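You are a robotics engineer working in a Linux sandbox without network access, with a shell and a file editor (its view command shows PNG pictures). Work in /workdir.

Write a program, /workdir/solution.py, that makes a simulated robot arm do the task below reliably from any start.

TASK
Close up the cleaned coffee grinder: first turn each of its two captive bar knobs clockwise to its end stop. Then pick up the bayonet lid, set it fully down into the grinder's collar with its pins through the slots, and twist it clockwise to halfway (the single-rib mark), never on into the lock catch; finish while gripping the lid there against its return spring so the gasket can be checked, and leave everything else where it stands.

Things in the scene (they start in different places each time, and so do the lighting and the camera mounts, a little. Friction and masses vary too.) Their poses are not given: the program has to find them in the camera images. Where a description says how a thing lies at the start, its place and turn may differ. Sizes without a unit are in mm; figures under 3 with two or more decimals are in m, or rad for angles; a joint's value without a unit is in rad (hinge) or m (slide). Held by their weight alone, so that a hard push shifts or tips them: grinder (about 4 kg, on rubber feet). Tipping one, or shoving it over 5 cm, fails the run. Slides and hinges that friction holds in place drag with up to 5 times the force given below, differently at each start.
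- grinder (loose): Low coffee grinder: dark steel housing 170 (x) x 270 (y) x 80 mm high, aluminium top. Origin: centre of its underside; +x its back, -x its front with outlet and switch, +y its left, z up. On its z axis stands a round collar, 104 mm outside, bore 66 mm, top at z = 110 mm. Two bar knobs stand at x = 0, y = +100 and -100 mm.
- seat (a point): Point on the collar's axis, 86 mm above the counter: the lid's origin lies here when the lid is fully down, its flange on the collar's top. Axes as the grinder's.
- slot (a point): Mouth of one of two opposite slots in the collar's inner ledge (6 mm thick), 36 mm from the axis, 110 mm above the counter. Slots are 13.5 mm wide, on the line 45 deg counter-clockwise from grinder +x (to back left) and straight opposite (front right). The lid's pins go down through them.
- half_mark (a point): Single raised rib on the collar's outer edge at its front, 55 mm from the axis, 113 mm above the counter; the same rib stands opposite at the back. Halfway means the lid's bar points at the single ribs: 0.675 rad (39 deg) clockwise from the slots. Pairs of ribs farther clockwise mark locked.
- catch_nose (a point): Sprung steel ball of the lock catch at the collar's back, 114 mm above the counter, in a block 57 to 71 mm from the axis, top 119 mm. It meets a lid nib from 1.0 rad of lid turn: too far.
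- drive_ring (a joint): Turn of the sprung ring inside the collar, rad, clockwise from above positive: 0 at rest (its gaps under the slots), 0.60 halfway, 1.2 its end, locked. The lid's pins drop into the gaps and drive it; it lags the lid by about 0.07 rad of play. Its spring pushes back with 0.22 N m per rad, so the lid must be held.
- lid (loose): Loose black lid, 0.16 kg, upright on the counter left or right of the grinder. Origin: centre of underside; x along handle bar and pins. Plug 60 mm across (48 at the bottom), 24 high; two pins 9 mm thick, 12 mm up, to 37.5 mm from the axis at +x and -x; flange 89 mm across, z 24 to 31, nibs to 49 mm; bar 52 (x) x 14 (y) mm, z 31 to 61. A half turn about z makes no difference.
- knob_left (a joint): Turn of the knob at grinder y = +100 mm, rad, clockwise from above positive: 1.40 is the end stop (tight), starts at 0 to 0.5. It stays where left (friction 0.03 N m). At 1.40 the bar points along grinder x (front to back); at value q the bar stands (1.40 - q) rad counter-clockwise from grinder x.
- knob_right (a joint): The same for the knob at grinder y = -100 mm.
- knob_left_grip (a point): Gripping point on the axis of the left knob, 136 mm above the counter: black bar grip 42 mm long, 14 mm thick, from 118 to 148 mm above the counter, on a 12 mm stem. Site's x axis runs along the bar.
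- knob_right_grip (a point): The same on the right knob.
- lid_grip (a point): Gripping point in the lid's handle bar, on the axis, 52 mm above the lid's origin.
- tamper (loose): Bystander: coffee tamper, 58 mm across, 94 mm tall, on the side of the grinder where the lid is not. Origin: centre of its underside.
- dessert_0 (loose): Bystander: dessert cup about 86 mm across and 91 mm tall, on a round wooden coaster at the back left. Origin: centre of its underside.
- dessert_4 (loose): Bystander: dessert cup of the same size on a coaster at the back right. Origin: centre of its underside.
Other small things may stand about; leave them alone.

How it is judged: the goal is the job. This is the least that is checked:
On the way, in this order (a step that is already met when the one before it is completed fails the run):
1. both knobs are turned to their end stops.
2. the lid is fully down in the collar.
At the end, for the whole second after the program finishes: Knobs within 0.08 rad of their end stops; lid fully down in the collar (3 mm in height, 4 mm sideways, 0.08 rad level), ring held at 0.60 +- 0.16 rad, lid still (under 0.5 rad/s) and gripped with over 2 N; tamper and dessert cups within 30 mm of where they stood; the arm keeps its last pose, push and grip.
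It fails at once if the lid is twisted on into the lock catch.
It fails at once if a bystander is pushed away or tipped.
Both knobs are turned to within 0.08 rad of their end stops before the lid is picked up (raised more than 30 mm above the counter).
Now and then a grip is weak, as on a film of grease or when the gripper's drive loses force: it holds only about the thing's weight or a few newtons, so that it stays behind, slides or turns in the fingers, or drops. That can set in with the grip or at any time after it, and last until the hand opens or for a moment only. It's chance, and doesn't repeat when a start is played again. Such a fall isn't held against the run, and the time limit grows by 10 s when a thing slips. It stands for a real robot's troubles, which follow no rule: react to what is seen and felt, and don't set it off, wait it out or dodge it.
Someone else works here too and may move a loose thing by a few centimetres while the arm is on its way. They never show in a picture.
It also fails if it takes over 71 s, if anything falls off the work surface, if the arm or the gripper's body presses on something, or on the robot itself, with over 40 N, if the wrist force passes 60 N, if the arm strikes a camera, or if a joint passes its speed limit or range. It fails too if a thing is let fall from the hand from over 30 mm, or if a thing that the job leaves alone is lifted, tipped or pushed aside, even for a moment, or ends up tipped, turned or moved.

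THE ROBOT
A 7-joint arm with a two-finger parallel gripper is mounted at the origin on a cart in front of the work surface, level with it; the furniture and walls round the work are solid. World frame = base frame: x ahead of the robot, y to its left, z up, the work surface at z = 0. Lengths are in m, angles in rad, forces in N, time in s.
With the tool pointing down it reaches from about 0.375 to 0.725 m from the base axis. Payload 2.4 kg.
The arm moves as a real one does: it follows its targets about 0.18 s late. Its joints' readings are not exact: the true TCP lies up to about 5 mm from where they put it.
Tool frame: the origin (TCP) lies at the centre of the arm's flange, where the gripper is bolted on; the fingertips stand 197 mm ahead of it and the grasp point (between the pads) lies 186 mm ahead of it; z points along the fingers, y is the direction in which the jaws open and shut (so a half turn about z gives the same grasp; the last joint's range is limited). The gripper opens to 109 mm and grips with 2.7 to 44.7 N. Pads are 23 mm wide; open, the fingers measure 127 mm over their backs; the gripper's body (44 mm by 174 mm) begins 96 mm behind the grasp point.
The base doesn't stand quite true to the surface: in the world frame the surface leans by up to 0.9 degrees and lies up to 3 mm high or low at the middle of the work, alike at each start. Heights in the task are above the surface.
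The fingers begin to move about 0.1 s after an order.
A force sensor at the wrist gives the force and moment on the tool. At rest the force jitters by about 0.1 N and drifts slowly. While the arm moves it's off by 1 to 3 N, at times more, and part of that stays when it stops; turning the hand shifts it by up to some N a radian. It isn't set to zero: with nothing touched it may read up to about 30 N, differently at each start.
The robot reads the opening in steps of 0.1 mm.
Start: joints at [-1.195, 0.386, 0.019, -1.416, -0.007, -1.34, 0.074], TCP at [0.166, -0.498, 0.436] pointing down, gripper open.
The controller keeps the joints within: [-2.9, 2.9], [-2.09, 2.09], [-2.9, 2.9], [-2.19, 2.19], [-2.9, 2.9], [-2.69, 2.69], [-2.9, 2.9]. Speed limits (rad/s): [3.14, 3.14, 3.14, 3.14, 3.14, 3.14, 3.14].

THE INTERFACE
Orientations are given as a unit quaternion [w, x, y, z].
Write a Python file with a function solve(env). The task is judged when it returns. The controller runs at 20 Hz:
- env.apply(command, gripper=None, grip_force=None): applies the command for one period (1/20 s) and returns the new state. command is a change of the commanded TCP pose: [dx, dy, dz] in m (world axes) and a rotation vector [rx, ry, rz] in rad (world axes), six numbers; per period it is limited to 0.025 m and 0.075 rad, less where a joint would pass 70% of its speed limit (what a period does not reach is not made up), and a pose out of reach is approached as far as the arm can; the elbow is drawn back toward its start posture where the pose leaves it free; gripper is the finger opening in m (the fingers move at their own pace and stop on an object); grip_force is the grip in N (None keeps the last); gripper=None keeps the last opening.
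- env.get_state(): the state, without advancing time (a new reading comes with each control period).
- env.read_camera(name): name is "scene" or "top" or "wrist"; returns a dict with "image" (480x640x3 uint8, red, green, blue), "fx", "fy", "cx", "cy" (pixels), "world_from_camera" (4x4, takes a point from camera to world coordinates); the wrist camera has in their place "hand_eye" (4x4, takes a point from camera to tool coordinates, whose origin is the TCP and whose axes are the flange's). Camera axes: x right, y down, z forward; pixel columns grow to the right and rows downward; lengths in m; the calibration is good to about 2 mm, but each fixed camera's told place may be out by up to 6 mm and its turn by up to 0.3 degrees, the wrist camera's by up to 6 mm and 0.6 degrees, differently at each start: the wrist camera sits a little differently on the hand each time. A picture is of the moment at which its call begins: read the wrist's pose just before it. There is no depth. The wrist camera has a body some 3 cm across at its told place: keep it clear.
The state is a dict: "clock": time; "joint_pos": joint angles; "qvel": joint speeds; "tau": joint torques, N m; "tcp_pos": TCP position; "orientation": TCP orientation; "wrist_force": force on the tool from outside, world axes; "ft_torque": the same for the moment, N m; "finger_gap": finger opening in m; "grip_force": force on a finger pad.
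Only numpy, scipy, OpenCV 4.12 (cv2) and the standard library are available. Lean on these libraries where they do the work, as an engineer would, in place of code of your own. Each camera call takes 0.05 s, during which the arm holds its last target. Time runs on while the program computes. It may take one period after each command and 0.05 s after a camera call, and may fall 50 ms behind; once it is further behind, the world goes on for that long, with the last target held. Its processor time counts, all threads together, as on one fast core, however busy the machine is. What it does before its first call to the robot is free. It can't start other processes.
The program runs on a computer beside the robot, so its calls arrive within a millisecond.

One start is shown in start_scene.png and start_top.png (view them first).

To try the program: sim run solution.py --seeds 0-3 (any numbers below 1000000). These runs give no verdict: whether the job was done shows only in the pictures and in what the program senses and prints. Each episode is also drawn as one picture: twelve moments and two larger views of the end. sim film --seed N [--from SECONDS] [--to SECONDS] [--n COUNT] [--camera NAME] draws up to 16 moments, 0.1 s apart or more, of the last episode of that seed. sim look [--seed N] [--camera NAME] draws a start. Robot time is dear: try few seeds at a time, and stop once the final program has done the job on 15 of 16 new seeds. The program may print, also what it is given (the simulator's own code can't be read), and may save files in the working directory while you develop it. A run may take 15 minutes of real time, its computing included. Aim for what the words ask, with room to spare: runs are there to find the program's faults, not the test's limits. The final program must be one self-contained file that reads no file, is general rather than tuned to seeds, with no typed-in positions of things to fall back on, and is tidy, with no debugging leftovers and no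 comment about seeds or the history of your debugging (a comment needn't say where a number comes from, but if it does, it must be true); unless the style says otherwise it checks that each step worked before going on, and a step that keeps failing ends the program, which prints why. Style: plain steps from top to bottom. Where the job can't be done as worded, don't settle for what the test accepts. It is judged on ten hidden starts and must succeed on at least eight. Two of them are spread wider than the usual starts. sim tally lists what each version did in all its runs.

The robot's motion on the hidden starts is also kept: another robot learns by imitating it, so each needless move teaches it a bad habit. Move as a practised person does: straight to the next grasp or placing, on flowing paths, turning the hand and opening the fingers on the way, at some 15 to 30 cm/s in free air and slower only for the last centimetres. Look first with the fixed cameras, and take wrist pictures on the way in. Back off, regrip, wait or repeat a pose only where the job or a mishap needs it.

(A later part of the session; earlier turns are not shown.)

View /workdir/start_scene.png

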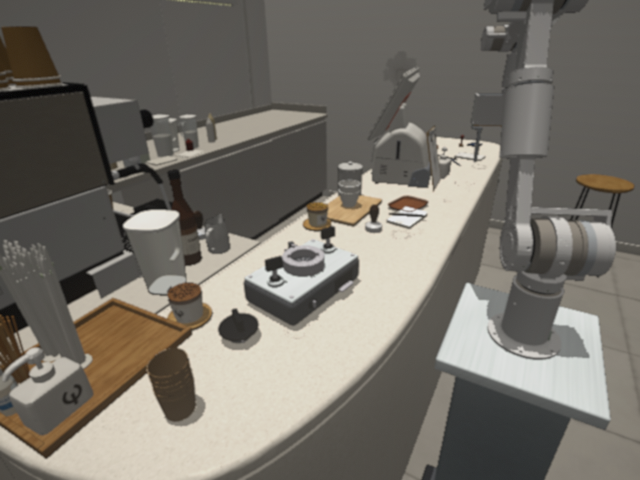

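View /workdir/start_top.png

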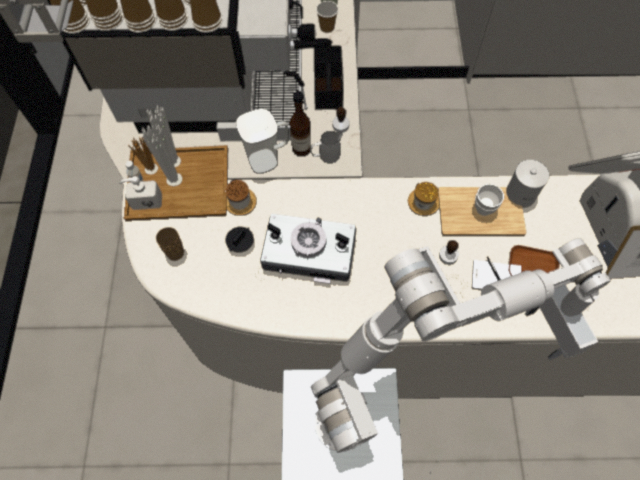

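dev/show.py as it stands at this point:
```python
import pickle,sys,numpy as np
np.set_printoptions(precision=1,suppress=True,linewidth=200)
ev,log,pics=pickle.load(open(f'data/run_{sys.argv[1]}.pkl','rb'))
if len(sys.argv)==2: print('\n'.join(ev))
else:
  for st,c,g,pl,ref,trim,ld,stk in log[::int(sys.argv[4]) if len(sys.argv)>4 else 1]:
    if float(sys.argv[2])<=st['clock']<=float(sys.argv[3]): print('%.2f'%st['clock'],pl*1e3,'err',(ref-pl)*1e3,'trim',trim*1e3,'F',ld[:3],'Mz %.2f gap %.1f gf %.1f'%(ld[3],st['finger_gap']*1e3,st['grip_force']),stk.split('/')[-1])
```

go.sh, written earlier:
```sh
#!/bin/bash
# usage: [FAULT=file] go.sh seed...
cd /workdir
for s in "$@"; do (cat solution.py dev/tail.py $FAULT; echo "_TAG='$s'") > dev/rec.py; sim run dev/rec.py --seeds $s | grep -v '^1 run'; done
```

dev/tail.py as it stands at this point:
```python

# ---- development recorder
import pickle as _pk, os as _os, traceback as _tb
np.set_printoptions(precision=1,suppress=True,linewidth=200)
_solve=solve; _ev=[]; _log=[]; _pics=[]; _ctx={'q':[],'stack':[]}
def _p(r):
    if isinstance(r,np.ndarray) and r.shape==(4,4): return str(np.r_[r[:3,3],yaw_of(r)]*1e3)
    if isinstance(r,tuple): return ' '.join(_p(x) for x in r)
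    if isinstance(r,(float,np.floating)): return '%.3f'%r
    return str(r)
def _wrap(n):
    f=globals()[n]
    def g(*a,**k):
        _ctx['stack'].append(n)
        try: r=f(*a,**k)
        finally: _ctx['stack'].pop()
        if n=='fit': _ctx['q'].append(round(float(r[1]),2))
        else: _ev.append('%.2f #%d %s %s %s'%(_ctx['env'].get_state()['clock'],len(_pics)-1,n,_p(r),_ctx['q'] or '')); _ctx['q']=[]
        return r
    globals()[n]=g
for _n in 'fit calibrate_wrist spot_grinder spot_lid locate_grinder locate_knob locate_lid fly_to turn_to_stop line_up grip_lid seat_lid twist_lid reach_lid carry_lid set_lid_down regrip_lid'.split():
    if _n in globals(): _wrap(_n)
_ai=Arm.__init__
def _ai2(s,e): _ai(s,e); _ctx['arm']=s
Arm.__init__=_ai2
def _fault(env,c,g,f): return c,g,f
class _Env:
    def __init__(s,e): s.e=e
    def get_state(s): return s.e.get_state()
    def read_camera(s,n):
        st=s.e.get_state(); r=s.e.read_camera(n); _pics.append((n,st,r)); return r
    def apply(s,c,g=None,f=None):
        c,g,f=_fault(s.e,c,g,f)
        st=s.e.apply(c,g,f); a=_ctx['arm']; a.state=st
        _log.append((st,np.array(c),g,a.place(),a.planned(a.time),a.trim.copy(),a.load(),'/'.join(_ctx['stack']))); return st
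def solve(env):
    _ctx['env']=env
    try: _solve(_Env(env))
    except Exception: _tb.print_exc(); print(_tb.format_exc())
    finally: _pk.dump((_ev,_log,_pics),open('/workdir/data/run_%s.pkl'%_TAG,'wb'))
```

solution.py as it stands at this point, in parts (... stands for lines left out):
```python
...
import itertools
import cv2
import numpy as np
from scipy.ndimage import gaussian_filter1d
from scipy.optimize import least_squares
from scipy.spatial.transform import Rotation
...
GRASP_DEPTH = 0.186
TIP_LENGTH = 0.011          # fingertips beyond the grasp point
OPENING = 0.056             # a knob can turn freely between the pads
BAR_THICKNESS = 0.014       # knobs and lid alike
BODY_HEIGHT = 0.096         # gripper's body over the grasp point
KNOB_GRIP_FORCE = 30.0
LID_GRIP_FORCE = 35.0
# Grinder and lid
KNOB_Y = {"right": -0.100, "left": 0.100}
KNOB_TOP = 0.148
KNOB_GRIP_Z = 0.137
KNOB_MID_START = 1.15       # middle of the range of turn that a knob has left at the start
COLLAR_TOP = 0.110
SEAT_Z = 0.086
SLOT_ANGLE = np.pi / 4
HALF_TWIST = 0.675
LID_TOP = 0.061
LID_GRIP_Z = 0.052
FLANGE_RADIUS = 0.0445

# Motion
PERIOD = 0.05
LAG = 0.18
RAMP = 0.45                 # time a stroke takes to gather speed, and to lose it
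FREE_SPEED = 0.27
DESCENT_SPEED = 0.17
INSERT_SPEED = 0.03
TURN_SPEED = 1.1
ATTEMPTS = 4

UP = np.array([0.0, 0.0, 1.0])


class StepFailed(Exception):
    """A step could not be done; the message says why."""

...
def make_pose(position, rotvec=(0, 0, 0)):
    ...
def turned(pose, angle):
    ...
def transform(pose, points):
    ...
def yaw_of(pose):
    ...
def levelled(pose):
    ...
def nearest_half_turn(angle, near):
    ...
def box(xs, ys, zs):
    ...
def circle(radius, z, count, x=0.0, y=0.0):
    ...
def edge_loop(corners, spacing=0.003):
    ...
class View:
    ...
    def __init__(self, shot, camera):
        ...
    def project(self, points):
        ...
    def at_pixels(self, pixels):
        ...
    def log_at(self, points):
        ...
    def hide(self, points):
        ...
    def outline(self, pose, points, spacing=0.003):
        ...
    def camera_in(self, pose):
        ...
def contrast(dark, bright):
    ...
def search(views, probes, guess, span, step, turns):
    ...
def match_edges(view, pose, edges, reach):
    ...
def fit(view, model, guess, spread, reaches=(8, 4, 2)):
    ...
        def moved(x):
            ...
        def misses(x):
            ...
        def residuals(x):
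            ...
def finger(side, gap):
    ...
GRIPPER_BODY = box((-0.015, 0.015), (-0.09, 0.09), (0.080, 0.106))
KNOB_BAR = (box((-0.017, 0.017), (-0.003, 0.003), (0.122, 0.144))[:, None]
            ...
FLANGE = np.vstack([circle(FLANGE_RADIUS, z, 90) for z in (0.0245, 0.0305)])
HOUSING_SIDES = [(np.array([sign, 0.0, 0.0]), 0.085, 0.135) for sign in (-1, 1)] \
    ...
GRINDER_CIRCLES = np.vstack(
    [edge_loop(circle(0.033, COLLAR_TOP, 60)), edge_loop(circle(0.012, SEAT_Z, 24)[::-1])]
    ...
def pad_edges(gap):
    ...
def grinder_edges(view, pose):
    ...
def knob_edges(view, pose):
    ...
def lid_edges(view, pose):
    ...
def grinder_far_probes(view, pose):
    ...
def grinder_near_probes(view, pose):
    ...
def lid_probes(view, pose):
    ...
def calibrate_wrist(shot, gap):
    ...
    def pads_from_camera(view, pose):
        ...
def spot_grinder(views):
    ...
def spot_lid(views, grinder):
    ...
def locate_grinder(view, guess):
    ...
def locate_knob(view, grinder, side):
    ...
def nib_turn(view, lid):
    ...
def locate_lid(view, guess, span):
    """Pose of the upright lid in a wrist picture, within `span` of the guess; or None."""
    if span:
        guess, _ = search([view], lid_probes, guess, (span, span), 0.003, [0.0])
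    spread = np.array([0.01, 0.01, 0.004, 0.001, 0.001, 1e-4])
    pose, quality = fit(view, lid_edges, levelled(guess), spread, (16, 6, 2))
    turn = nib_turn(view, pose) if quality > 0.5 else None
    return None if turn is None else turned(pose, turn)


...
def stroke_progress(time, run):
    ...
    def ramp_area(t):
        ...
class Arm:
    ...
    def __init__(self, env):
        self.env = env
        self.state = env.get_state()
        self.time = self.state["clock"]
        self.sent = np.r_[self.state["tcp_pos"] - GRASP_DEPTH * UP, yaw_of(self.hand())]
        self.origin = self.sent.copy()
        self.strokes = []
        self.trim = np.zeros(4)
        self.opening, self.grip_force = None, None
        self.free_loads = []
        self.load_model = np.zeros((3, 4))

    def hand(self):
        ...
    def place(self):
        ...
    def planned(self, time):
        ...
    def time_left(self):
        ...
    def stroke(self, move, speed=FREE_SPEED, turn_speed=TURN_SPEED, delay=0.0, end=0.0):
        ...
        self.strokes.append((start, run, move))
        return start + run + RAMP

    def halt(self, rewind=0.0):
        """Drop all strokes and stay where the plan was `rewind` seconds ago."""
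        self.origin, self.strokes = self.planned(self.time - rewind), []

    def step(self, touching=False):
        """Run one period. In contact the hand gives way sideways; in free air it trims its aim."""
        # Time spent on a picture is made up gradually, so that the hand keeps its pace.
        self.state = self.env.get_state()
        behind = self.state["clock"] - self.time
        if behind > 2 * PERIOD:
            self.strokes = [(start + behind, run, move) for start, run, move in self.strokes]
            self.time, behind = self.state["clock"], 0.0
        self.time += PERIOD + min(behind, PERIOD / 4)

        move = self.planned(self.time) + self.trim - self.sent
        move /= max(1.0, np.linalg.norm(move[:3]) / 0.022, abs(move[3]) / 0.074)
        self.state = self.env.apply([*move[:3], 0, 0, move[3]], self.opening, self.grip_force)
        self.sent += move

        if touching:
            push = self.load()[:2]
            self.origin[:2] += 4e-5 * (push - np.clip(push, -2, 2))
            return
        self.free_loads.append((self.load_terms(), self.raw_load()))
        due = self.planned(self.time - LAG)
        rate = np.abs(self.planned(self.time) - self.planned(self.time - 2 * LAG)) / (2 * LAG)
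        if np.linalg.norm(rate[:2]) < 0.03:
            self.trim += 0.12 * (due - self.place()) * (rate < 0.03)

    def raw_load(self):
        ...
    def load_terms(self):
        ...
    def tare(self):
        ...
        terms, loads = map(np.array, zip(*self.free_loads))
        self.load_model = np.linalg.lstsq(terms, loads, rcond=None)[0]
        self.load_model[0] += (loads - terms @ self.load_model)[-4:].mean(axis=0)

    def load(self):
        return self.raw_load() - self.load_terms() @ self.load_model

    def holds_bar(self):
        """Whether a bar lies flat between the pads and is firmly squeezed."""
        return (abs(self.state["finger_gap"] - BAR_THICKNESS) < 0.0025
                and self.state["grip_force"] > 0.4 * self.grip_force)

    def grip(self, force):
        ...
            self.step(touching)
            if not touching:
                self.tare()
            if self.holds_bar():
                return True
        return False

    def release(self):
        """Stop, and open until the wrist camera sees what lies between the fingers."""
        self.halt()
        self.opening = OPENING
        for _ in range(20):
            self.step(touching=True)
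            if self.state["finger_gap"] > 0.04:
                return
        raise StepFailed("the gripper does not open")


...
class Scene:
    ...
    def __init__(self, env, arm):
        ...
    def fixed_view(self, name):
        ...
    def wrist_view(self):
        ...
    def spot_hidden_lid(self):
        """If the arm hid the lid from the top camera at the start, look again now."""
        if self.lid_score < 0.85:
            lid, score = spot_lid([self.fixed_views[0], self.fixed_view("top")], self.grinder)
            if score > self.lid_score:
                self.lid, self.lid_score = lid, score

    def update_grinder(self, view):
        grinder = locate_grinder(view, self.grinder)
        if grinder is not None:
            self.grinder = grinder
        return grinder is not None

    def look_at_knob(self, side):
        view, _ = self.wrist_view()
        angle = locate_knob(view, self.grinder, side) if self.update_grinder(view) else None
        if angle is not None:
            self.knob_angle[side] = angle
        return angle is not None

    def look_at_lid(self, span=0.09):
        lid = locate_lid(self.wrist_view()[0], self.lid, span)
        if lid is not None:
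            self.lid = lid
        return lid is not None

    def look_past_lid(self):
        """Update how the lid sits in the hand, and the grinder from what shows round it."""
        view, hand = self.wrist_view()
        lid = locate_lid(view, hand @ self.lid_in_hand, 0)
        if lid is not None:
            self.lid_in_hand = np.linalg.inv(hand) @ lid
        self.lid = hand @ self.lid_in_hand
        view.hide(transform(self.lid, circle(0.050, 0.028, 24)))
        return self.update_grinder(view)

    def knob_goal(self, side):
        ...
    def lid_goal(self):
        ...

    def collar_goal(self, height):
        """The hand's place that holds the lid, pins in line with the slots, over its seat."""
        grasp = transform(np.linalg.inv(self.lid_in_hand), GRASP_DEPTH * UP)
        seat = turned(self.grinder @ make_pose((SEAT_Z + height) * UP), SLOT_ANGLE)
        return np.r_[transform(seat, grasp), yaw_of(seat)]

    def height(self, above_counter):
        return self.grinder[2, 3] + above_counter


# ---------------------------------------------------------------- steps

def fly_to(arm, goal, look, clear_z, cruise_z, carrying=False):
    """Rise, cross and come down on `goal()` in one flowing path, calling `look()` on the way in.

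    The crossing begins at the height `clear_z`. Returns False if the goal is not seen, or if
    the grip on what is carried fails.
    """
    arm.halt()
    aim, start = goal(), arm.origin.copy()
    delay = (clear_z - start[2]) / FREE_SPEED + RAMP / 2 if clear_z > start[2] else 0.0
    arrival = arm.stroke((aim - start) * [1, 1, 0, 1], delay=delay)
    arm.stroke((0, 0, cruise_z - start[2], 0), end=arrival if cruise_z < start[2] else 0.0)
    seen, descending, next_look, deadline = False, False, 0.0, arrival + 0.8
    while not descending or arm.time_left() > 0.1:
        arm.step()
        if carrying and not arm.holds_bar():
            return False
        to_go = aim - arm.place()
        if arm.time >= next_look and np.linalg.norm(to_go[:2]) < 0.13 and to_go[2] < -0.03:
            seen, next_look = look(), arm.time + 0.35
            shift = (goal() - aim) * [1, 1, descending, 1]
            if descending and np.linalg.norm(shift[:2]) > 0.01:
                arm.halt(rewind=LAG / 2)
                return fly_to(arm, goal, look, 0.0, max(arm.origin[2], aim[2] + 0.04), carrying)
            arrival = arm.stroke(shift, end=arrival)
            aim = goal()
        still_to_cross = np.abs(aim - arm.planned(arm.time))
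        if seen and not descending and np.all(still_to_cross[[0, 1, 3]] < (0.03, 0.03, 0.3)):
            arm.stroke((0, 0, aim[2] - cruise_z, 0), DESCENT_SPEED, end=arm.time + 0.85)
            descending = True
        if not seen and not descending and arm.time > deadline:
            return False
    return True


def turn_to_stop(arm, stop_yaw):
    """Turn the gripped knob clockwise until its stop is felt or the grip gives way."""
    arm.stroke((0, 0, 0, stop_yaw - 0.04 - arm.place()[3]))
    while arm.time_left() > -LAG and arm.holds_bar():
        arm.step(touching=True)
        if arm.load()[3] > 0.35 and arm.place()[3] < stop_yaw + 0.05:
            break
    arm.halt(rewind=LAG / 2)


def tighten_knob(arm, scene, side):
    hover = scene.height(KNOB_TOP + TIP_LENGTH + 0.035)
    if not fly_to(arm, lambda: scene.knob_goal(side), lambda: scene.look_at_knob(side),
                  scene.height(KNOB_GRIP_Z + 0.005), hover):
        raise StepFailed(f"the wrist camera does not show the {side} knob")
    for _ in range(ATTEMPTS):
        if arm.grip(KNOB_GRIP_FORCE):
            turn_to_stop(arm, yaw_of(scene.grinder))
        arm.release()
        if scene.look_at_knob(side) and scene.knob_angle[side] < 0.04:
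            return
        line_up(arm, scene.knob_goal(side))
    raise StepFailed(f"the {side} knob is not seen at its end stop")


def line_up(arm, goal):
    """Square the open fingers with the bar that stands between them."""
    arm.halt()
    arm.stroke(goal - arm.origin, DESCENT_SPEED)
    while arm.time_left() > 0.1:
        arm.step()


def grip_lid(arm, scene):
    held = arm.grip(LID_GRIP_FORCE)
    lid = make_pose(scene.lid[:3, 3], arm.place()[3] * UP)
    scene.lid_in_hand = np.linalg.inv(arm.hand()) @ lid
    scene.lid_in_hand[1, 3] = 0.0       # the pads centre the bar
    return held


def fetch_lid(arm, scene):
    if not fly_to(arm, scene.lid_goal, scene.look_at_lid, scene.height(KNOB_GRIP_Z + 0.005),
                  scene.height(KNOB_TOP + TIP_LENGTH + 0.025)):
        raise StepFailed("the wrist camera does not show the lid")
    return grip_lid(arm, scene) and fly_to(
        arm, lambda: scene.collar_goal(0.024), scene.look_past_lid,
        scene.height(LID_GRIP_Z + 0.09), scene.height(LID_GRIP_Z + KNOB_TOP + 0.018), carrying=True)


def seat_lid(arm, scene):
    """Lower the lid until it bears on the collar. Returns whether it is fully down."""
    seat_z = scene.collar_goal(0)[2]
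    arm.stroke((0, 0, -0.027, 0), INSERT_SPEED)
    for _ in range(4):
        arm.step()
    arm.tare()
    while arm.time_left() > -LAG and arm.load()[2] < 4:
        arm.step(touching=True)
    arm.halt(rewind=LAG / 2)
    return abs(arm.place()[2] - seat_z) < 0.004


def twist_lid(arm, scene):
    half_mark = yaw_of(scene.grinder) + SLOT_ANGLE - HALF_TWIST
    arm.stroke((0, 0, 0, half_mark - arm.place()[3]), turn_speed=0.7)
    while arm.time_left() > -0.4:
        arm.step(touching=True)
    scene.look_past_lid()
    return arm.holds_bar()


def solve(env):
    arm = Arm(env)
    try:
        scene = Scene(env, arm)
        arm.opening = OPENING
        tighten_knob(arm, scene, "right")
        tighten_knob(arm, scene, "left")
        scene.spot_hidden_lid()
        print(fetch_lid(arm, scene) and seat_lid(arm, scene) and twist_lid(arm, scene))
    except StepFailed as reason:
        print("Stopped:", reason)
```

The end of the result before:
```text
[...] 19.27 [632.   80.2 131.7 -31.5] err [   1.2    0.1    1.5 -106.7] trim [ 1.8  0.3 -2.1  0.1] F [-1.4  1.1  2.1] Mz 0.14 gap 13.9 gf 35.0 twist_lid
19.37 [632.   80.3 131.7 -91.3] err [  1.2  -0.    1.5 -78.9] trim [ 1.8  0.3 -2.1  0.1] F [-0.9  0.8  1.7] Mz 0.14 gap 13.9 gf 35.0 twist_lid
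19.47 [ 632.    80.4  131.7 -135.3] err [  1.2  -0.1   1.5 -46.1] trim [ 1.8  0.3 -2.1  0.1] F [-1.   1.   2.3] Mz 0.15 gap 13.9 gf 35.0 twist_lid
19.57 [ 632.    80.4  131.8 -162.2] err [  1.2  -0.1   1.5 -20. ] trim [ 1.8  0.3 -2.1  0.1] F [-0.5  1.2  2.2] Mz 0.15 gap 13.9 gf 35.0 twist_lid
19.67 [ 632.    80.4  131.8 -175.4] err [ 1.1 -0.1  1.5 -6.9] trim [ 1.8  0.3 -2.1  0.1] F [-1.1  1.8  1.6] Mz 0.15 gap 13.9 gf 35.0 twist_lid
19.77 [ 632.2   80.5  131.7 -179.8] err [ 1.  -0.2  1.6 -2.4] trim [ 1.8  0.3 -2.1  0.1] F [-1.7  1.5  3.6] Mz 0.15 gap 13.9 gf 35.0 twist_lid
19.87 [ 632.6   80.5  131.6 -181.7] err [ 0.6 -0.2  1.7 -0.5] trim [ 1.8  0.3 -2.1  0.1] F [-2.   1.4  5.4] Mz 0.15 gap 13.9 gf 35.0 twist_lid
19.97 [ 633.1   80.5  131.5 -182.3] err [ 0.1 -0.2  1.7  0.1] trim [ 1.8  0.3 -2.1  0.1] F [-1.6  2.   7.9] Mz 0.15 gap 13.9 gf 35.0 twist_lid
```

```bash
cd /workdir; python3 - <<'E'
s=open('solution.py').read()
def rep(a,b):
    global s
    assert s.count(a)==1,(s.count(a),a); s=s.replace(a,b)
rep("FLANGE_RADIUS = 0.0445","FLANGE_RADIUS = 0.0438      # as its outline shows in pictures")
rep("LID_GRIP_Z = 0.052","LID_GRIP_Z = 0.050")
rep('''    def step(self, touching=False):
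        """Run one period. In contact the hand gives way sideways; in free air it trims its aim."""
''','''    def step(self, touching=False, press=0.0):
        """Run one period.

        In contact the hand gives way to all force but its own downward `press`. In free air it
        trims out the steady gap between where it is sent and where it is.
        """
''')
rep('''            push = self.load()[:2]
            self.origin[:2] += 4e-5 * (push - np.clip(push, -2, 2))
''','''            push = self.load()[:3] - press * UP
            self.origin[:3] += 4e-5 * (push - np.clip(push, -2, 2))
''')
rep("self.trim += 0.12 * (due - self.place()) * (rate < 0.03)","self.trim += 0.08 * np.clip(due - self.place(), -0.002, 0.002) * (rate < 0.03)")
a=s.index('    def holds_bar'); b=s.index('    def release')
s=s[:a]+'''    def has_bar(self):
        """Whether a bar lies flat between the pads."""
        return abs(self.state["finger_gap"] - BAR_THICKNESS) < 0.002

    def holds_bar(self):
        return self.has_bar() and self.state["grip_force"] > 0.5 * self.grip_force

    def grip(self, force):
        """Close on a bar as the hand comes to rest. Returns whether it is firmly held."""
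        self.opening, self.grip_force = 0.0, force
        for _ in range(16):
            touching = self.state["finger_gap"] < BAR_THICKNESS + 0.018
            if not touching:
                self.tare()
            self.step(touching)
            if self.holds_bar():
                return True
        return False

'''+s[b:]
rep('''        self.halt()
        self.opening = OPENING''','''        self.halt(rewind=LAG / 2)
        self.opening = OPENING''')
rep('''    def update_grinder(self, view):''','''    def spot_again(self):
        """Fall back on the fixed cameras when the wrist camera has lost a thing."""
        views = [self.fixed_view("scene"), self.fixed_view("top")]
        grinder = spot_grinder(views)
        if grinder is not None and np.linalg.norm((grinder - self.grinder)[:2, 3]) > 0.025:
            self.grinder = grinder
        self.lid, self.lid_score = spot_lid(views, levelled(self.grinder))

    def update_grinder(self, view):''')
rep('''    def look_at_lid(self, span=0.09):
        lid = locate_lid(self.wrist_view()[0], self.lid, span)
        if lid is not None:
            self.lid = lid
        return lid is not None
''','''    def look_at_lid(self):
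        lid = locate_lid(self.wrist_view()[0], self.lid, 0.09)
        if lid is not None:
            self.lid = lid
        return lid is not None

    def look_for_fallen_lid(self):
        """Search under the hand: on the counter, then in or on the collar."""
        view, _ = self.wrist_view()
        for level in (0.0, SEAT_Z, COLLAR_TOP - 0.007):
            guess = make_pose((*self.arm.place()[:2], self.height(level)))
            lid = locate_lid(view, guess, 0.2)
            if lid is not None:
                self.lid = lid
                return True
        return False
''')
rep('''    def height(self''','''    def lid_over_collar(self):
        return np.linalg.norm(self.lid[:2, 3] - self.grinder[:2, 3]) < 0.012

    def lid_is_down(self):
        return self.lid_over_collar() and self.lid[2, 3] < self.height(SEAT_Z + 0.006)

    def height(self''')
rep('''    if span:
        guess, _ = search([view], lid_probes, guess, (span, span), 0.003, [0.0])
    spread = np.array([0.01, 0.01, 0.004, 0.001, 0.001, 1e-4])
    pose, quality = fit(view, lid_edges, levelled(guess), spread, (16, 6, 2))
''','''    spread = np.array([0.01, 0.01, 0.005, 0.001, 0.001, 1e-4])
    pose, quality = fit(view, lid_edges, levelled(guess), spread, (16, 6, 2))
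    if quality < 0.7 and span:
        guess, _ = search([view], lid_probes, guess, (span, span), 0.003, [0.0])
        pose, quality = fit(view, lid_edges, guess, spread, (16, 6, 2))
''')
s=s[:s.index('def fly_to')]+'''def fly_to(arm, goal, look, clear_z, cruise_z, carrying=False):
    """Rise, cross and come down on `goal()` in one flowing path, calling `look()` on the way in.

    The crossing begins at the height `clear_z`. Returns a little before the end, so that the
    next move blends in; returns False if the goal is not seen or what is carried is lost.
    """
    arm.halt()
    aim, start = goal(), arm.origin.copy()
    delay = (clear_z - start[2]) / FREE_SPEED + RAMP / 2 if clear_z > start[2] else 0.0
    arrival = arm.stroke((aim - start) * [1, 1, 0, 1], delay=delay)
    arm.stroke((0, 0, cruise_z - start[2], 0), end=arrival if cruise_z < start[2] else 0.0)
    seen, descending, next_look, deadline = False, False, 0.0, arrival + 1.2
    while not descending or arm.time_left() > (0.3 if carrying else 0.1):
        arm.step()
        if carrying and arm.state["finger_gap"] < BAR_THICKNESS / 2:
            return False
        if np.linalg.norm(arm.load()[:3]) > BUMP_FORCE and descending:
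            arm.halt(rewind=2 * LAG)
            return False
        to_go = aim - arm.place()
        if arm.time >= next_look and np.linalg.norm(to_go[:2]) < 0.13 and to_go[2] < -0.028:
            seen, next_look = look(), arm.time + 0.35
            shift = (goal() - aim) * [1, 1, descending, 1]
            if descending and np.linalg.norm(shift[:2]) > 0.01:
                arm.halt()
                return fly_to(arm, goal, look, 0.0, max(arm.origin[2], aim[2] + 0.04), carrying)
            arrival, aim = arm.stroke(shift, end=arrival), goal()
        still_to_cross = np.abs(aim - arm.planned(arm.time))[[0, 1, 3]]
        if not descending and seen and np.all(still_to_cross < (0.03, 0.03, 0.3)):
            arm.stroke((0, 0, aim[2] - cruise_z, 0), DESCENT_SPEED, end=arm.time + 0.85)
            arm.tare()
            descending = True
        if not descending and not seen and arm.time > deadline:
            return False
    return True


def line_up(arm, goal):
    """Square the open fingers with the bar that stands between them."""
    arm.halt()
    arm.stroke(goal - arm.origin, DESCENT_SPEED)
    while arm.time_left() > 0.1:
        arm.step()


def reach_knob(arm, scene, side):
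    for _ in range(ATTEMPTS):
        if fly_to(arm, lambda: scene.knob_goal(side), lambda: scene.look_at_knob(side),
                  scene.height(KNOB_GRIP_Z + 0.005), scene.height(KNOB_TOP + TIP_LENGTH + 0.035)):
            return
        scene.spot_again()
    raise StepFailed(f"could not find and reach the {side} knob")


def turn_to_stop(arm, stop_yaw):
    """Turn the gripped knob clockwise. Returns whether its stop was felt where it should be."""
    arm.stroke((0, 0, 0, stop_yaw - 0.03 - arm.place()[3]))
    while arm.time_left() > -LAG and arm.has_bar():
        arm.step(touching=True)
        if arm.load()[3] > STOP_MOMENT and arm.place()[3] < stop_yaw + 0.03:
            return True
    return False


def tighten_knob(arm, scene, side):
    for _ in range(ATTEMPTS):
        tight = arm.grip(KNOB_GRIP_FORCE) and turn_to_stop(arm, yaw_of(scene.grinder))
        arm.release()
        if scene.look_at_knob(side):
            tight = scene.knob_angle[side] < 0.04
        if tight:
            return
        print(f"The {side} knob is short of its stop: gripping it again.")
        line_up(arm, scene.knob_goal(side))
    raise StepFailed(f"the {side} knob does not reach its end stop")


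def reach_lid(arm, scene):
    for _ in range(ATTEMPTS):
        here, goal = arm.planned(arm.time), scene.lid_goal()
        if np.linalg.norm((goal - here)[:2]) < 0.02:
            clear_z, cruise_z = 0.0, max(here[2], goal[2] + 0.035)
        else:
            clear_z = scene.height(KNOB_GRIP_Z + 0.005)
            cruise_z = max(scene.height(KNOB_TOP + TIP_LENGTH + 0.025), goal[2] + 0.045)
        if fly_to(arm, scene.lid_goal, scene.look_at_lid, clear_z, cruise_z):
            return
        scene.spot_again()
    raise StepFailed("could not find the lid standing upright and reach it")


def let_go_of_lid(arm, scene):
    """Open round the supported lid and line up for a fresh grip."""
    arm.release()
    scene.look_at_lid()
    line_up(arm, scene.lid_goal())


def grip_lid(arm, scene):
    for _ in range(ATTEMPTS):
        if arm.grip(LID_GRIP_FORCE):
            scene.note_lid_gripped()
            return
        print("No firm hold on the lid: gripping it again.")
        let_go_of_lid(arm, scene)
    raise StepFailed("could not get a firm hold on the lid")


def carry_lid(arm, scene):
    """Bring the plug to the collar's mouth, passing over the knobs. Returns whether it is there."""
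    if scene.lid_over_collar():
        clear_z, cruise_z = 0.0, scene.collar_goal(MOUTH + 0.035)[2]
    else:
        clear_z, cruise_z = (scene.height(LID_GRIP_Z + z) for z in (0.09, KNOB_TOP + 0.02))
    return fly_to(arm, lambda: scene.collar_goal(MOUTH), scene.look_past_lid, clear_z, cruise_z,
                  carrying=True)


def lower_lid(arm, scene):
    """Lower the lid until it bears on something. Returns whether it is fully down."""
    seat_z = scene.collar_goal(0)[2]
    end = arm.stroke((0, 0, seat_z - arm.planned(arm.time + 1)[2], 0), INSERT_SPEED)
    arm.stroke((0, 0, -0.007, 0), INSERT_SPEED / 3, delay=end - RAMP - arm.time)
    while arm.time_left() > -LAG:
        touching = arm.place()[2] < seat_z + MOUTH - 0.002
        if not touching:
            arm.tare()
        arm.step(touching)
        near_seat = arm.place()[2] < seat_z + 0.004
        if touching and arm.load()[2] > (SEAT_PRESS if near_seat else JAM_FORCE):
            break
    arm.halt(rewind=LAG / 2)
    scene.look_past_lid()
    return scene.lid_is_down()


def recover_lid(arm, scene):
    """Find the lid after it has left the fingers, and take hold of it again."""
    arm.halt()
    arm.release()
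    for _ in range(ATTEMPTS):
        if scene.look_for_fallen_lid():
            break
        for _ in range(6):      # it may still be rocking
            arm.step()
    else:
        scene.spot_again()
    reach_lid(arm, scene)
    grip_lid(arm, scene)


def seat_lid(arm, scene):
    for _ in range(ATTEMPTS):
        down = (scene.lid_is_down() or carry_lid(arm, scene)) and lower_lid(arm, scene)
        if arm.state["finger_gap"] < BAR_THICKNESS / 2:
            print("The lid slipped out of the fingers: fetching it again.")
            recover_lid(arm, scene)
        elif down:
            return
        else:
            print("The lid did not go down into the collar: lining it up again.")
    raise StepFailed("the lid does not go fully down into the collar")


def twist_lid(arm, scene):
    """Twist the seated lid to the single ribs and keep holding it there."""
    for _ in range(ATTEMPTS):
        half_mark = yaw_of(scene.grinder) + SLOT_ANGLE - HALF_TWIST
        arm.stroke((0, 0, 0, half_mark - arm.place()[3]), turn_speed=TWIST_SPEED)
        while arm.time_left() > -2 * LAG and arm.has_bar():
            arm.step(touching=True, press=SEAT_PRESS)
        scene.look_past_lid()
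        miss = nearest_half_turn(yaw_of(scene.lid) - half_mark, 0)
        if arm.holds_bar() and abs(miss) < 0.06 and scene.lid_is_down():
            return
        print("The lid is not held firmly at the mark: gripping it again.")
        let_go_of_lid(arm, scene)
        grip_lid(arm, scene)
    raise StepFailed("could not hold the lid at the halfway mark")


def solve(env):
    try:
        arm = Arm(env)
        scene = Scene(env, arm)
        reach_knob(arm, scene, "right")
        tighten_knob(arm, scene, "right")
        reach_knob(arm, scene, "left")
        tighten_knob(arm, scene, "left")
        scene.spot_hidden_lid()
        reach_lid(arm, scene)
        grip_lid(arm, scene)
        seat_lid(arm, scene)
        twist_lid(arm, scene)
        print("Done: both knobs are tight and the lid is held at the halfway mark.")
    except StepFailed as reason:
        print(f"Stopped: {reason}.")
'''
rep('''    def look_past_lid(self):''','''    def note_lid_gripped(self):
        """The pads have centred the bar and turned it in line with the hand."""
        lid = make_pose(self.lid[:3, 3], self.arm.place()[3] * UP)
        self.lid_in_hand = np.linalg.inv(self.arm.hand()) @ lid
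        self.lid_in_hand[1, 3] = 0.0

    def look_past_lid(self):''')
rep("self.opening, self.grip_force = None, None","self.opening, self.grip_force = OPENING, KNOB_GRIP_FORCE")
rep("ATTEMPTS = 4\n","""TWIST_SPEED = 0.7

# Touch
STOP_MOMENT = 0.3           # N m, above a knob's greatest friction
SEAT_PRESS = 4.0
JAM_FORCE = 10.0
BUMP_FORCE = 15.0

ATTEMPTS = 4
""")
rep("SLOT_ANGLE =","MOUTH = COLLAR_TOP - SEAT_Z  # lid's height over its seat as the plug enters the collar\nSLOT_ANGLE =")
rep("LID_TOP = 0.061\n","")
open('solution.py','w').write(s)
E
sed -i 's/set_lid_down regrip_lid/lower_lid recover_lid/' dev/tail.py
dev/go.sh 2 6 11 14; for s in 2 6 11 14; do echo == $s; python3 dev/show.py $s; done
```

```text
seed 2: ran (22.8 s, 0.2 s of it while the program computed)
  peaks (forces smoothed over 0.04 s; joint_speed as a share of its limit): {'wrist_N': 12.01, 'joint_speed': 0.35}; upsets: ['lid was moved 19 mm at 12.8 s']
  printed:
    Done: both knobs are tight and the lid is held at the halfway mark.
seed 2 drawn, picture: /workdir/pics/film_12_2.png
seed 6: ran (21.55 s, 0.25 s of it while the program computed)
  peaks (forces smoothed over 0.04 s; joint_speed as a share of its limit): {'wrist_N': 11.38, 'joint_speed': 0.37}
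  printed:
    Done: both knobs are tight and the lid is held at the halfway mark.
seed 6 drawn, picture: /workdir/pics/film_13_6.png
seed 11: ran (22.72 s, 0.37 s of it while the program computed)
  peaks (forces smoothed over 0.04 s; joint_speed as a share of its limit): {'wrist_N': 12.27, 'joint_speed': 0.38}
  printed:
    Done: both knobs are tight and the lid is held at the halfway mark.
seed 11 drawn, picture: /workdir/pics/film_14_11.png
seed 14: ran (22.81 s, 0.21 s of it while the program computed)
  peaks (forces smoothed over 0.04 s; joint_speed as a share of its limit): {'wrist_N': 12.39, 'joint_speed': 0.37}
  printed:
    Done: both knobs are tight and the lid is held at the halfway mark.
seed 14 drawn, picture: /workdir/pics/film_15_14.png
== 2
0.10 #1 spot_grinder [670.  72.   0.  -0.] 
0.17 #1 spot_lid [ 450. -240.    0.   -0.] 0.502 
2.73 #2 calibrate_wrist [  68.9   -5.    20.9 1564.4] 0.756 [0.76]
2.77 #2 locate_grinder [663.3  74.9   3.4  11.8] [0.28, 0.67]
2.77 #2 locate_knob 0.967 [0.85]
3.08 #3 calibrate_wrist [  68.7   -5.    20.9 1564.4] 0.735 [0.73]
3.08 #3 locate_grinder [662.8  75.2  -3.5  12.8] [0.59]
3.08 #3 locate_knob 0.974 [0.82]
3.42 #4 calibrate_wrist [  68.8   -5.    20.9 1564.3] 0.731 [0.73]
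3.42 #4 locate_grinder [663.   74.3  -2.9   7.7] [0.76]
3.42 #4 locate_knob 0.973 [0.84]
3.83 #4 fly_to True 
5.78 #4 turn_to_stop True 
6.17 #5 locate_grinder [662.5  73.8  -3.1   8.3] [0.79]
6.17 #5 locate_knob -0.004 [0.79]
7.22 #6 calibrate_wrist [  69.    -4.9   20.8 1566.1] 0.802 [0.8]
7.22 #6 locate_grinder [662.6  74.7  -2.8  10. ] [0.64]
7.22 #6 locate_knob 1.098 [0.8]
7.58 #7 calibrate_wrist [  69.    -5.1   20.9 1563.8] 0.753 [0.75]
7.58 #7 locate_grinder [662.6  75.6  -1.9  10.3] [0.69]
7.58 #7 locate_knob 1.098 [0.89]
7.92 #8 calibrate_wrist [  68.8   -4.8   20.9 1567. ] 0.725 [0.73]
7.92 #8 locate_grinder [662.2  75.8  -2.1   7. ] [0.72]
7.92 #8 locate_knob 1.108 [0.81]
8.28 #8 fly_to True 
10.32 #8 turn_to_stop True 
10.72 #9 locate_grinder [661.8  74.6  -2.4   5.4] [0.75]
10.72 #9 locate_knob 0.004 [0.74]
10.78 #10 spot_lid [ 453.8 -269.4   -2.4    5.4] 0.841 
12.72 #11 calibrate_wrist [  69.1   -4.5   20.6 1567.3] 0.981 [0.98]
12.72 #11 locate_lid [ 453.9 -268.3  -10.2  581.4] [0.88]
13.07 #12 locate_lid [ 472.3 -275.5   -6.2  581.4] [0.17, 0.98]
13.43 #13 locate_lid [ 473.5 -274.2   -3.9  598.8] [0.96]
13.78 #14 locate_lid [ 473.5 -274.    -4.7  581.4] [0.95]
14.12 #15 locate_lid [ 473.1 -274.1   -5.4  581.4] [0.95]
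14.47 #15 fly_to True 
14.47 #15 reach_lid None 
14.93 #15 grip_lid None 
16.98 #16 locate_lid [604.9 -30.7 165.7 727.2] [0.95]
16.98 #16 locate_grinder [663.1  75.3  -3.8   4.1] [0.69]
17.32 #17 locate_lid [647.2  41.8 165.8 767.8] [0.82]
17.32 #17 locate_grinder [662.9  74.9  -1.4   4.8] [0.61]
17.73 #18 locate_lid [664.4  73.8 142.  790.7] [0.93]
17.73 #18 locate_grinder [661.9  73.2   0.9   4.1] [0.57]
17.93 #18 fly_to True 
17.93 #18 carry_lid True 
19.62 #19 locate_lid [662.1  73.6  83.  789.9] [0.95]
19.62 #19 locate_grinder [661.9  73.4  -0.6   3.7] [0.62]
19.62 #19 lower_lid True 
19.62 #19 seat_lid None 
21.43 #20 locate_lid [660.2  72.8  82.9 118.8] [0.93]
21.43 #20 locate_grinder [662.4  74.6  -0.6   4.5] [0.55, 0.55]
21.43 #20 twist_lid None 
== 6
0.10 #1 spot_grinder [640. -48.   0. -70.] 
0.19 #1 spot_lid [ 432. -156.    0.  -70.] 0.559 
2.34 #2 calibrate_wrist [  64.9   -6.    25.9 1572.8] 0.914 [0.91]
2.34 #2 locate_grinder [627.4 -48.9   0.7 -76.9] [0.3, 0.67]
2.39 #2 locate_knob 1.084 [0.9]
2.69 #3 locate_grinder [627.1 -48.5  -4.1 -81.4] [0.62]
2.69 #3 locate_knob 1.087 [0.94]
3.04 #4 locate_grinder [627.3 -48.7  -2.7 -73. ] [0.69]
3.04 #4 locate_knob 1.082 [0.81]
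3.44 #4 fly_to True 
5.49 #4 turn_to_stop True 
5.89 #5 locate_grinder [627.6 -48.8  -3.3 -77.8] [0.76]
5.89 #5 locate_knob 0.005 [0.87]
6.94 #6 locate_grinder [627.2 -48.6  -3.1 -79.2] [0.69]
6.94 #6 locate_knob 0.909 [1.0]
7.29 #7 locate_grinder [626.8 -48.1  -3.  -79.8] [0.73]
7.29 #7 locate_knob 0.910 [0.99]
7.64 #8 locate_grinder [626.4 -47.8  -2.7 -79. ] [0.74]
7.64 #8 locate_knob 0.913 [0.84]
7.99 #8 fly_to True 
9.84 #8 turn_to_stop True 
10.24 #9 locate_grinder [626.8 -48.4  -3.4 -79.2] [0.73]
10.24 #9 locate_knob 0.003 [0.78]
10.29 #10 spot_lid [ 438.8 -176.4   -3.4  -79.2] 1.000 
11.54 #11 locate_lid [ 432.3 -172.9   -4.  1334.5] [0.93]
11.89 #12 locate_lid [ 432.6 -173.2   -3.3 1334.5] [0.98]
12.24 #13 locate_lid [ 432.7 -173.2   -3.1 1334.5] [0.97]
12.59 #14 locate_lid [ 432.5 -173.    -3.1 1334.5] [0.96]
12.94 #15 locate_lid [ 432.3 -172.9   -3.  1351.9] [0.96]
13.29 #16 locate_lid [ 432.1 -173.1   -3.4 1334.5] [0.97]
13.64 #17 locate_lid [ 432.1 -173.2   -3.7 1334.5] [0.95]
13.99 #17 fly_to True 
13.99 #17 reach_lid None 
14.44 #17 grip_lid None 
15.84 #18 locate_lid [ 520.3 -117.7  164.7 1045.5] [0.96]
15.84 #18 locate_grinder [626.5 -49.   -2.8 -75.3] [0.77]
16.19 #19 locate_lid [594.3 -72.7 165.1 805.3] [0.83]
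16.19 #19 locate_grinder [626.9 -48.7  -4.2 -74.1] [0.64]
16.54 #20 locate_lid [627.  -49.6 147.1 714.9] [0.96]
16.54 #20 locate_grinder [626.5 -50.   -0.4 -79.8] [0.55]
16.74 #20 fly_to True 
16.74 #20 carry_lid True 
18.34 #21 locate_lid [626.6 -50.1  82.3 705.5] [0.99]
18.34 #21 locate_grinder [626.3 -50.1  -0.2 -81.1] [0.64]
18.34 #21 lower_lid True 
18.34 #21 seat_lid None 
20.14 #22 locate_lid [624.7 -50.4  82.2  39.2] [0.97]
20.19 #22 locate_grinder [627.1 -49.2  -2.5 -80.2] [0.54, 0.53]
20.19 #22 twist_lid None 
== 11
0.10 #1 spot_grinder [ 460. -120.    0. -280.] 
0.17 #1 spot_lid [ 400.  200.    0. -280.] 1.000 
1.92 #2 calibrate_wrist [  68.9   -5.1   19.6 1568.3] 0.744 [0.74]
1.97 #2 locate_grinder None [0.43, 0.45]
2.32 #3 calibrate_wrist [  68.7   -4.9   19.6 1568.9] 0.741 [0.74]
2.32 #3 locate_grinder None [0.41, 0.41]
2.67 #4 calibrate_wrist [  68.6   -4.4   19.5 1572.2] 0.756 [0.76]
2.67 #4 locate_grinder [ 461.8 -115.1   -3.  -299.7] [0.72]
2.67 #4 locate_knob 0.946 [0.85]
3.02 #5 calibrate_wrist [  68.7   -4.3   19.5 1572.6] 0.762 [0.76]
3.02 #5 locate_grinder [ 462.4 -116.3   -3.4 -295.3] [0.72]
3.02 #5 locate_knob 0.941 [0.92]
3.42 #5 fly_to True 
5.27 #5 turn_to_stop True 
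5.67 #6 locate_grinder [ 461.7 -116.2   -2.8 -288.6] [0.76]
5.67 #6 locate_knob 0.001 [0.9]
6.72 #7 calibrate_wrist [  68.9   -5.2   19.6 1567.3] 0.735 [0.73]
6.77 #7 locate_grinder None [0.46, 0.5]
7.07 #8 calibrate_wrist [  68.8   -5.1   19.6 1567.5] 0.716 [0.72]
7.07 #8 locate_grinder [ 461.5 -114.7   -2.1 -279.8] [0.55, 0.55]
7.12 #8 locate_knob 1.383 [0.53]
7.47 #9 calibrate_wrist [  68.7   -4.5   19.6 1571.3] 0.747 [0.75]
7.52 #9 locate_grinder None [0.37, 0.37]
7.82 #10 calibrate_wrist [  68.8   -4.    19.6 1574.2] 0.747 [0.75]
7.82 #10 locate_grinder [ 460.9 -114.3   -2.  -283.9] [0.55]
7.82 #10 locate_knob 1.327 [0.76]
8.22 #10 fly_to True 
10.47 #10 turn_to_stop True 
10.87 #11 locate_grinder [ 460.4 -115.5   -2.5 -290.9] [0.75]
10.87 #11 locate_knob 0.005 [0.78]
11.92 #12 calibrate_wrist [  69.2   -5.    19.5 1569.5] 0.775 [0.77]
11.92 #12 locate_lid [ 402.6  210.8  -17.3 1168.6] [0.71]
12.27 #13 calibrate_wrist [  69.3   -5.1   19.7 1570.2] 0.762 [0.76]
12.27 #13 locate_lid [ 404.4  205.9   -5.9 1151.2] [0.62, 0.62]
12.62 #14 calibrate_wrist [  69.1   -5.2   19.7 1567.2] 0.738 [0.74]
12.62 #14 locate_lid [ 407.3  201.2   -1.1 1151.2] [0.97]
12.97 #15 calibrate_wrist [  68.8   -5.1   19.6 1568. ] 0.728 [0.73]
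12.97 #15 locate_lid [ 407.7  201.2   -0.8 1151.2] [0.98]
13.32 #16 calibrate_wrist [  68.6   -4.5   19.6 1571.7] 0.809 [0.81]
13.32 #16 locate_lid [ 407.5  201.9   -1.3 1151.2] [0.97]
13.67 #17 calibrate_wrist [  68.7   -4.    19.5 1574.8] 0.744 [0.74]
13.67 #17 locate_lid [ 407.3  202.    -2.7 1151.2] [0.97]
14.02 #18 calibrate_wrist [  68.9   -4.    19.6 1575.4] 0.725 [0.73]
14.02 #18 locate_lid [ 407.1  201.7   -4.2 1151.2] [0.95]
14.37 #18 fly_to True 
14.37 #18 reach_lid None 
14.82 #18 grip_lid None 
16.57 #19 locate_lid [439.8   6.7 167.9 711.3] [0.89]
16.57 #19 locate_grinder None [0.48, 0.47]
16.92 #20 locate_lid [455.3 -79.3 168.  567.9] [0.93]
16.92 #20 locate_grinder None [0.45, 0.46]
17.32 #21 locate_lid [ 460.4 -114.6  167.7  493.7] [0.94]
17.32 #21 locate_grinder [ 460.5 -117.3    0.1 -289.5] [0.55]
17.67 #22 locate_lid [ 463.8 -114.4  164.3  499.4] [0.92]
17.67 #22 locate_grinder [ 460.4 -117.5    0.3 -289.6] [0.54, 0.56]
17.87 #22 fly_to True 
17.87 #22 carry_lid True 
19.52 #23 locate_lid [ 460.1 -117.9   82.4  494.3] [0.97]
19.52 #23 locate_grinder [ 460.5 -116.5   -2.  -290.5] [0.6]
19.52 #23 lower_lid True 
19.52 #23 seat_lid None 
21.32 #24 locate_lid [ 458.3 -117.2   82.4 -175.7] [0.97]
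21.32 #24 locate_grinder None [0.48, 0.48]
21.32 #24 twist_lid None 
== 14
0.10 #1 spot_grinder [640.  48.   0. 210.] 
0.16 #1 spot_lid [ 444. -252.    0.  210.] 0.486 
2.61 #2 calibrate_wrist [  67.7   -6.    22.8 1569.8] 0.873 [0.87]
2.61 #2 locate_grinder [633.4  41.7  -1.6 213. ] [0.28, 0.69]
2.66 #2 locate_knob 1.123 [0.9]
3.01 #3 calibrate_wrist [  67.6   -6.    22.8 1569.8] 0.870 [0.87]
3.01 #3 locate_grinder [633.8  41.9  -2.2 200.7] [0.6]
3.01 #3 locate_knob 1.137 [0.9]
3.36 #4 calibrate_wrist [  67.6   -6.    22.8 1570.1] 0.886 [0.89]
3.36 #4 locate_grinder [633.8  42.1  -2.5 220. ] [0.68]
3.36 #4 locate_knob 1.117 [0.81]
3.76 #4 fly_to True 
5.86 #4 turn_to_stop True 
6.26 #5 locate_grinder [634.2  41.7  -2.5 214.1] [0.75]
6.26 #5 locate_knob 0.004 [0.7]
7.31 #6 locate_grinder [633.8  42.   -2.3 211.6] [0.65]
7.31 #6 locate_knob 1.081 [0.96]
7.66 #7 locate_grinder [633.1  42.5  -2.2 209.4] [0.7]
7.66 #7 locate_knob 1.083 [0.89]
8.01 #8 locate_grinder [632.4  42.9  -1.8 211. ] [0.69]
8.01 #8 locate_knob 1.086 [0.66]
8.36 #8 fly_to True 
10.36 #8 turn_to_stop True 
10.76 #9 locate_grinder [633.   42.   -2.7 209.7] [0.72]
10.76 #9 locate_knob 0.001 [0.69]
10.81 #10 spot_lid [ 445.  -258.    -2.7  209.7] 0.991 
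12.56 #11 locate_lid [ 440.2 -265.7   -7.8 1204.6] [0.9]
12.91 #12 locate_lid [ 441.8 -264.    -3.4 1204.6] [0.93]
13.26 #13 locate_lid [ 441.9 -264.    -3.1 1204.6] [0.94]
13.61 #14 locate_lid [ 441.7 -263.8   -3.1 1204.6] [0.95]
13.96 #15 locate_lid [ 441.5 -263.8   -3.5 1204.6] [0.95]
14.31 #16 locate_lid [ 441.3 -264.1   -4.2 1204.6] [0.92]
14.66 #16 fly_to True 
14.66 #16 reach_lid None 
15.11 #16 grip_lid None 
17.01 #17 locate_lid [ 567.2  -63.3  165.  1064.1] [0.96]
17.01 #17 locate_grinder [633.3  41.5  -1.8 214.7] [0.72]
17.41 #18 locate_lid [ 620.9   18.8  164.4 1027.7] [0.82]
17.41 #18 locate_grinder [633.5  41.8  -2.4 209.4] [0.65]
17.76 #19 locate_lid [635.3  40.7 142.  999.9] [0.93]
17.76 #19 locate_grinder [633.3  40.7   1.1 209.4] [0.52, 0.53]
18.01 #19 fly_to True 
18.01 #19 carry_lid True 
19.66 #20 locate_lid [633.3  40.8  82.9 993.7] [0.97]
19.66 #20 locate_grinder [633.4  41.4  -2.1 209.1] [0.57]
19.66 #20 lower_lid True 
19.66 #20 seat_lid None 
21.46 #21 locate_lid [631.6  39.5  82.9 323.4] [0.96]
21.51 #21 locate_grinder None [0.5, 0.5]
21.51 #21 twist_lid None
```

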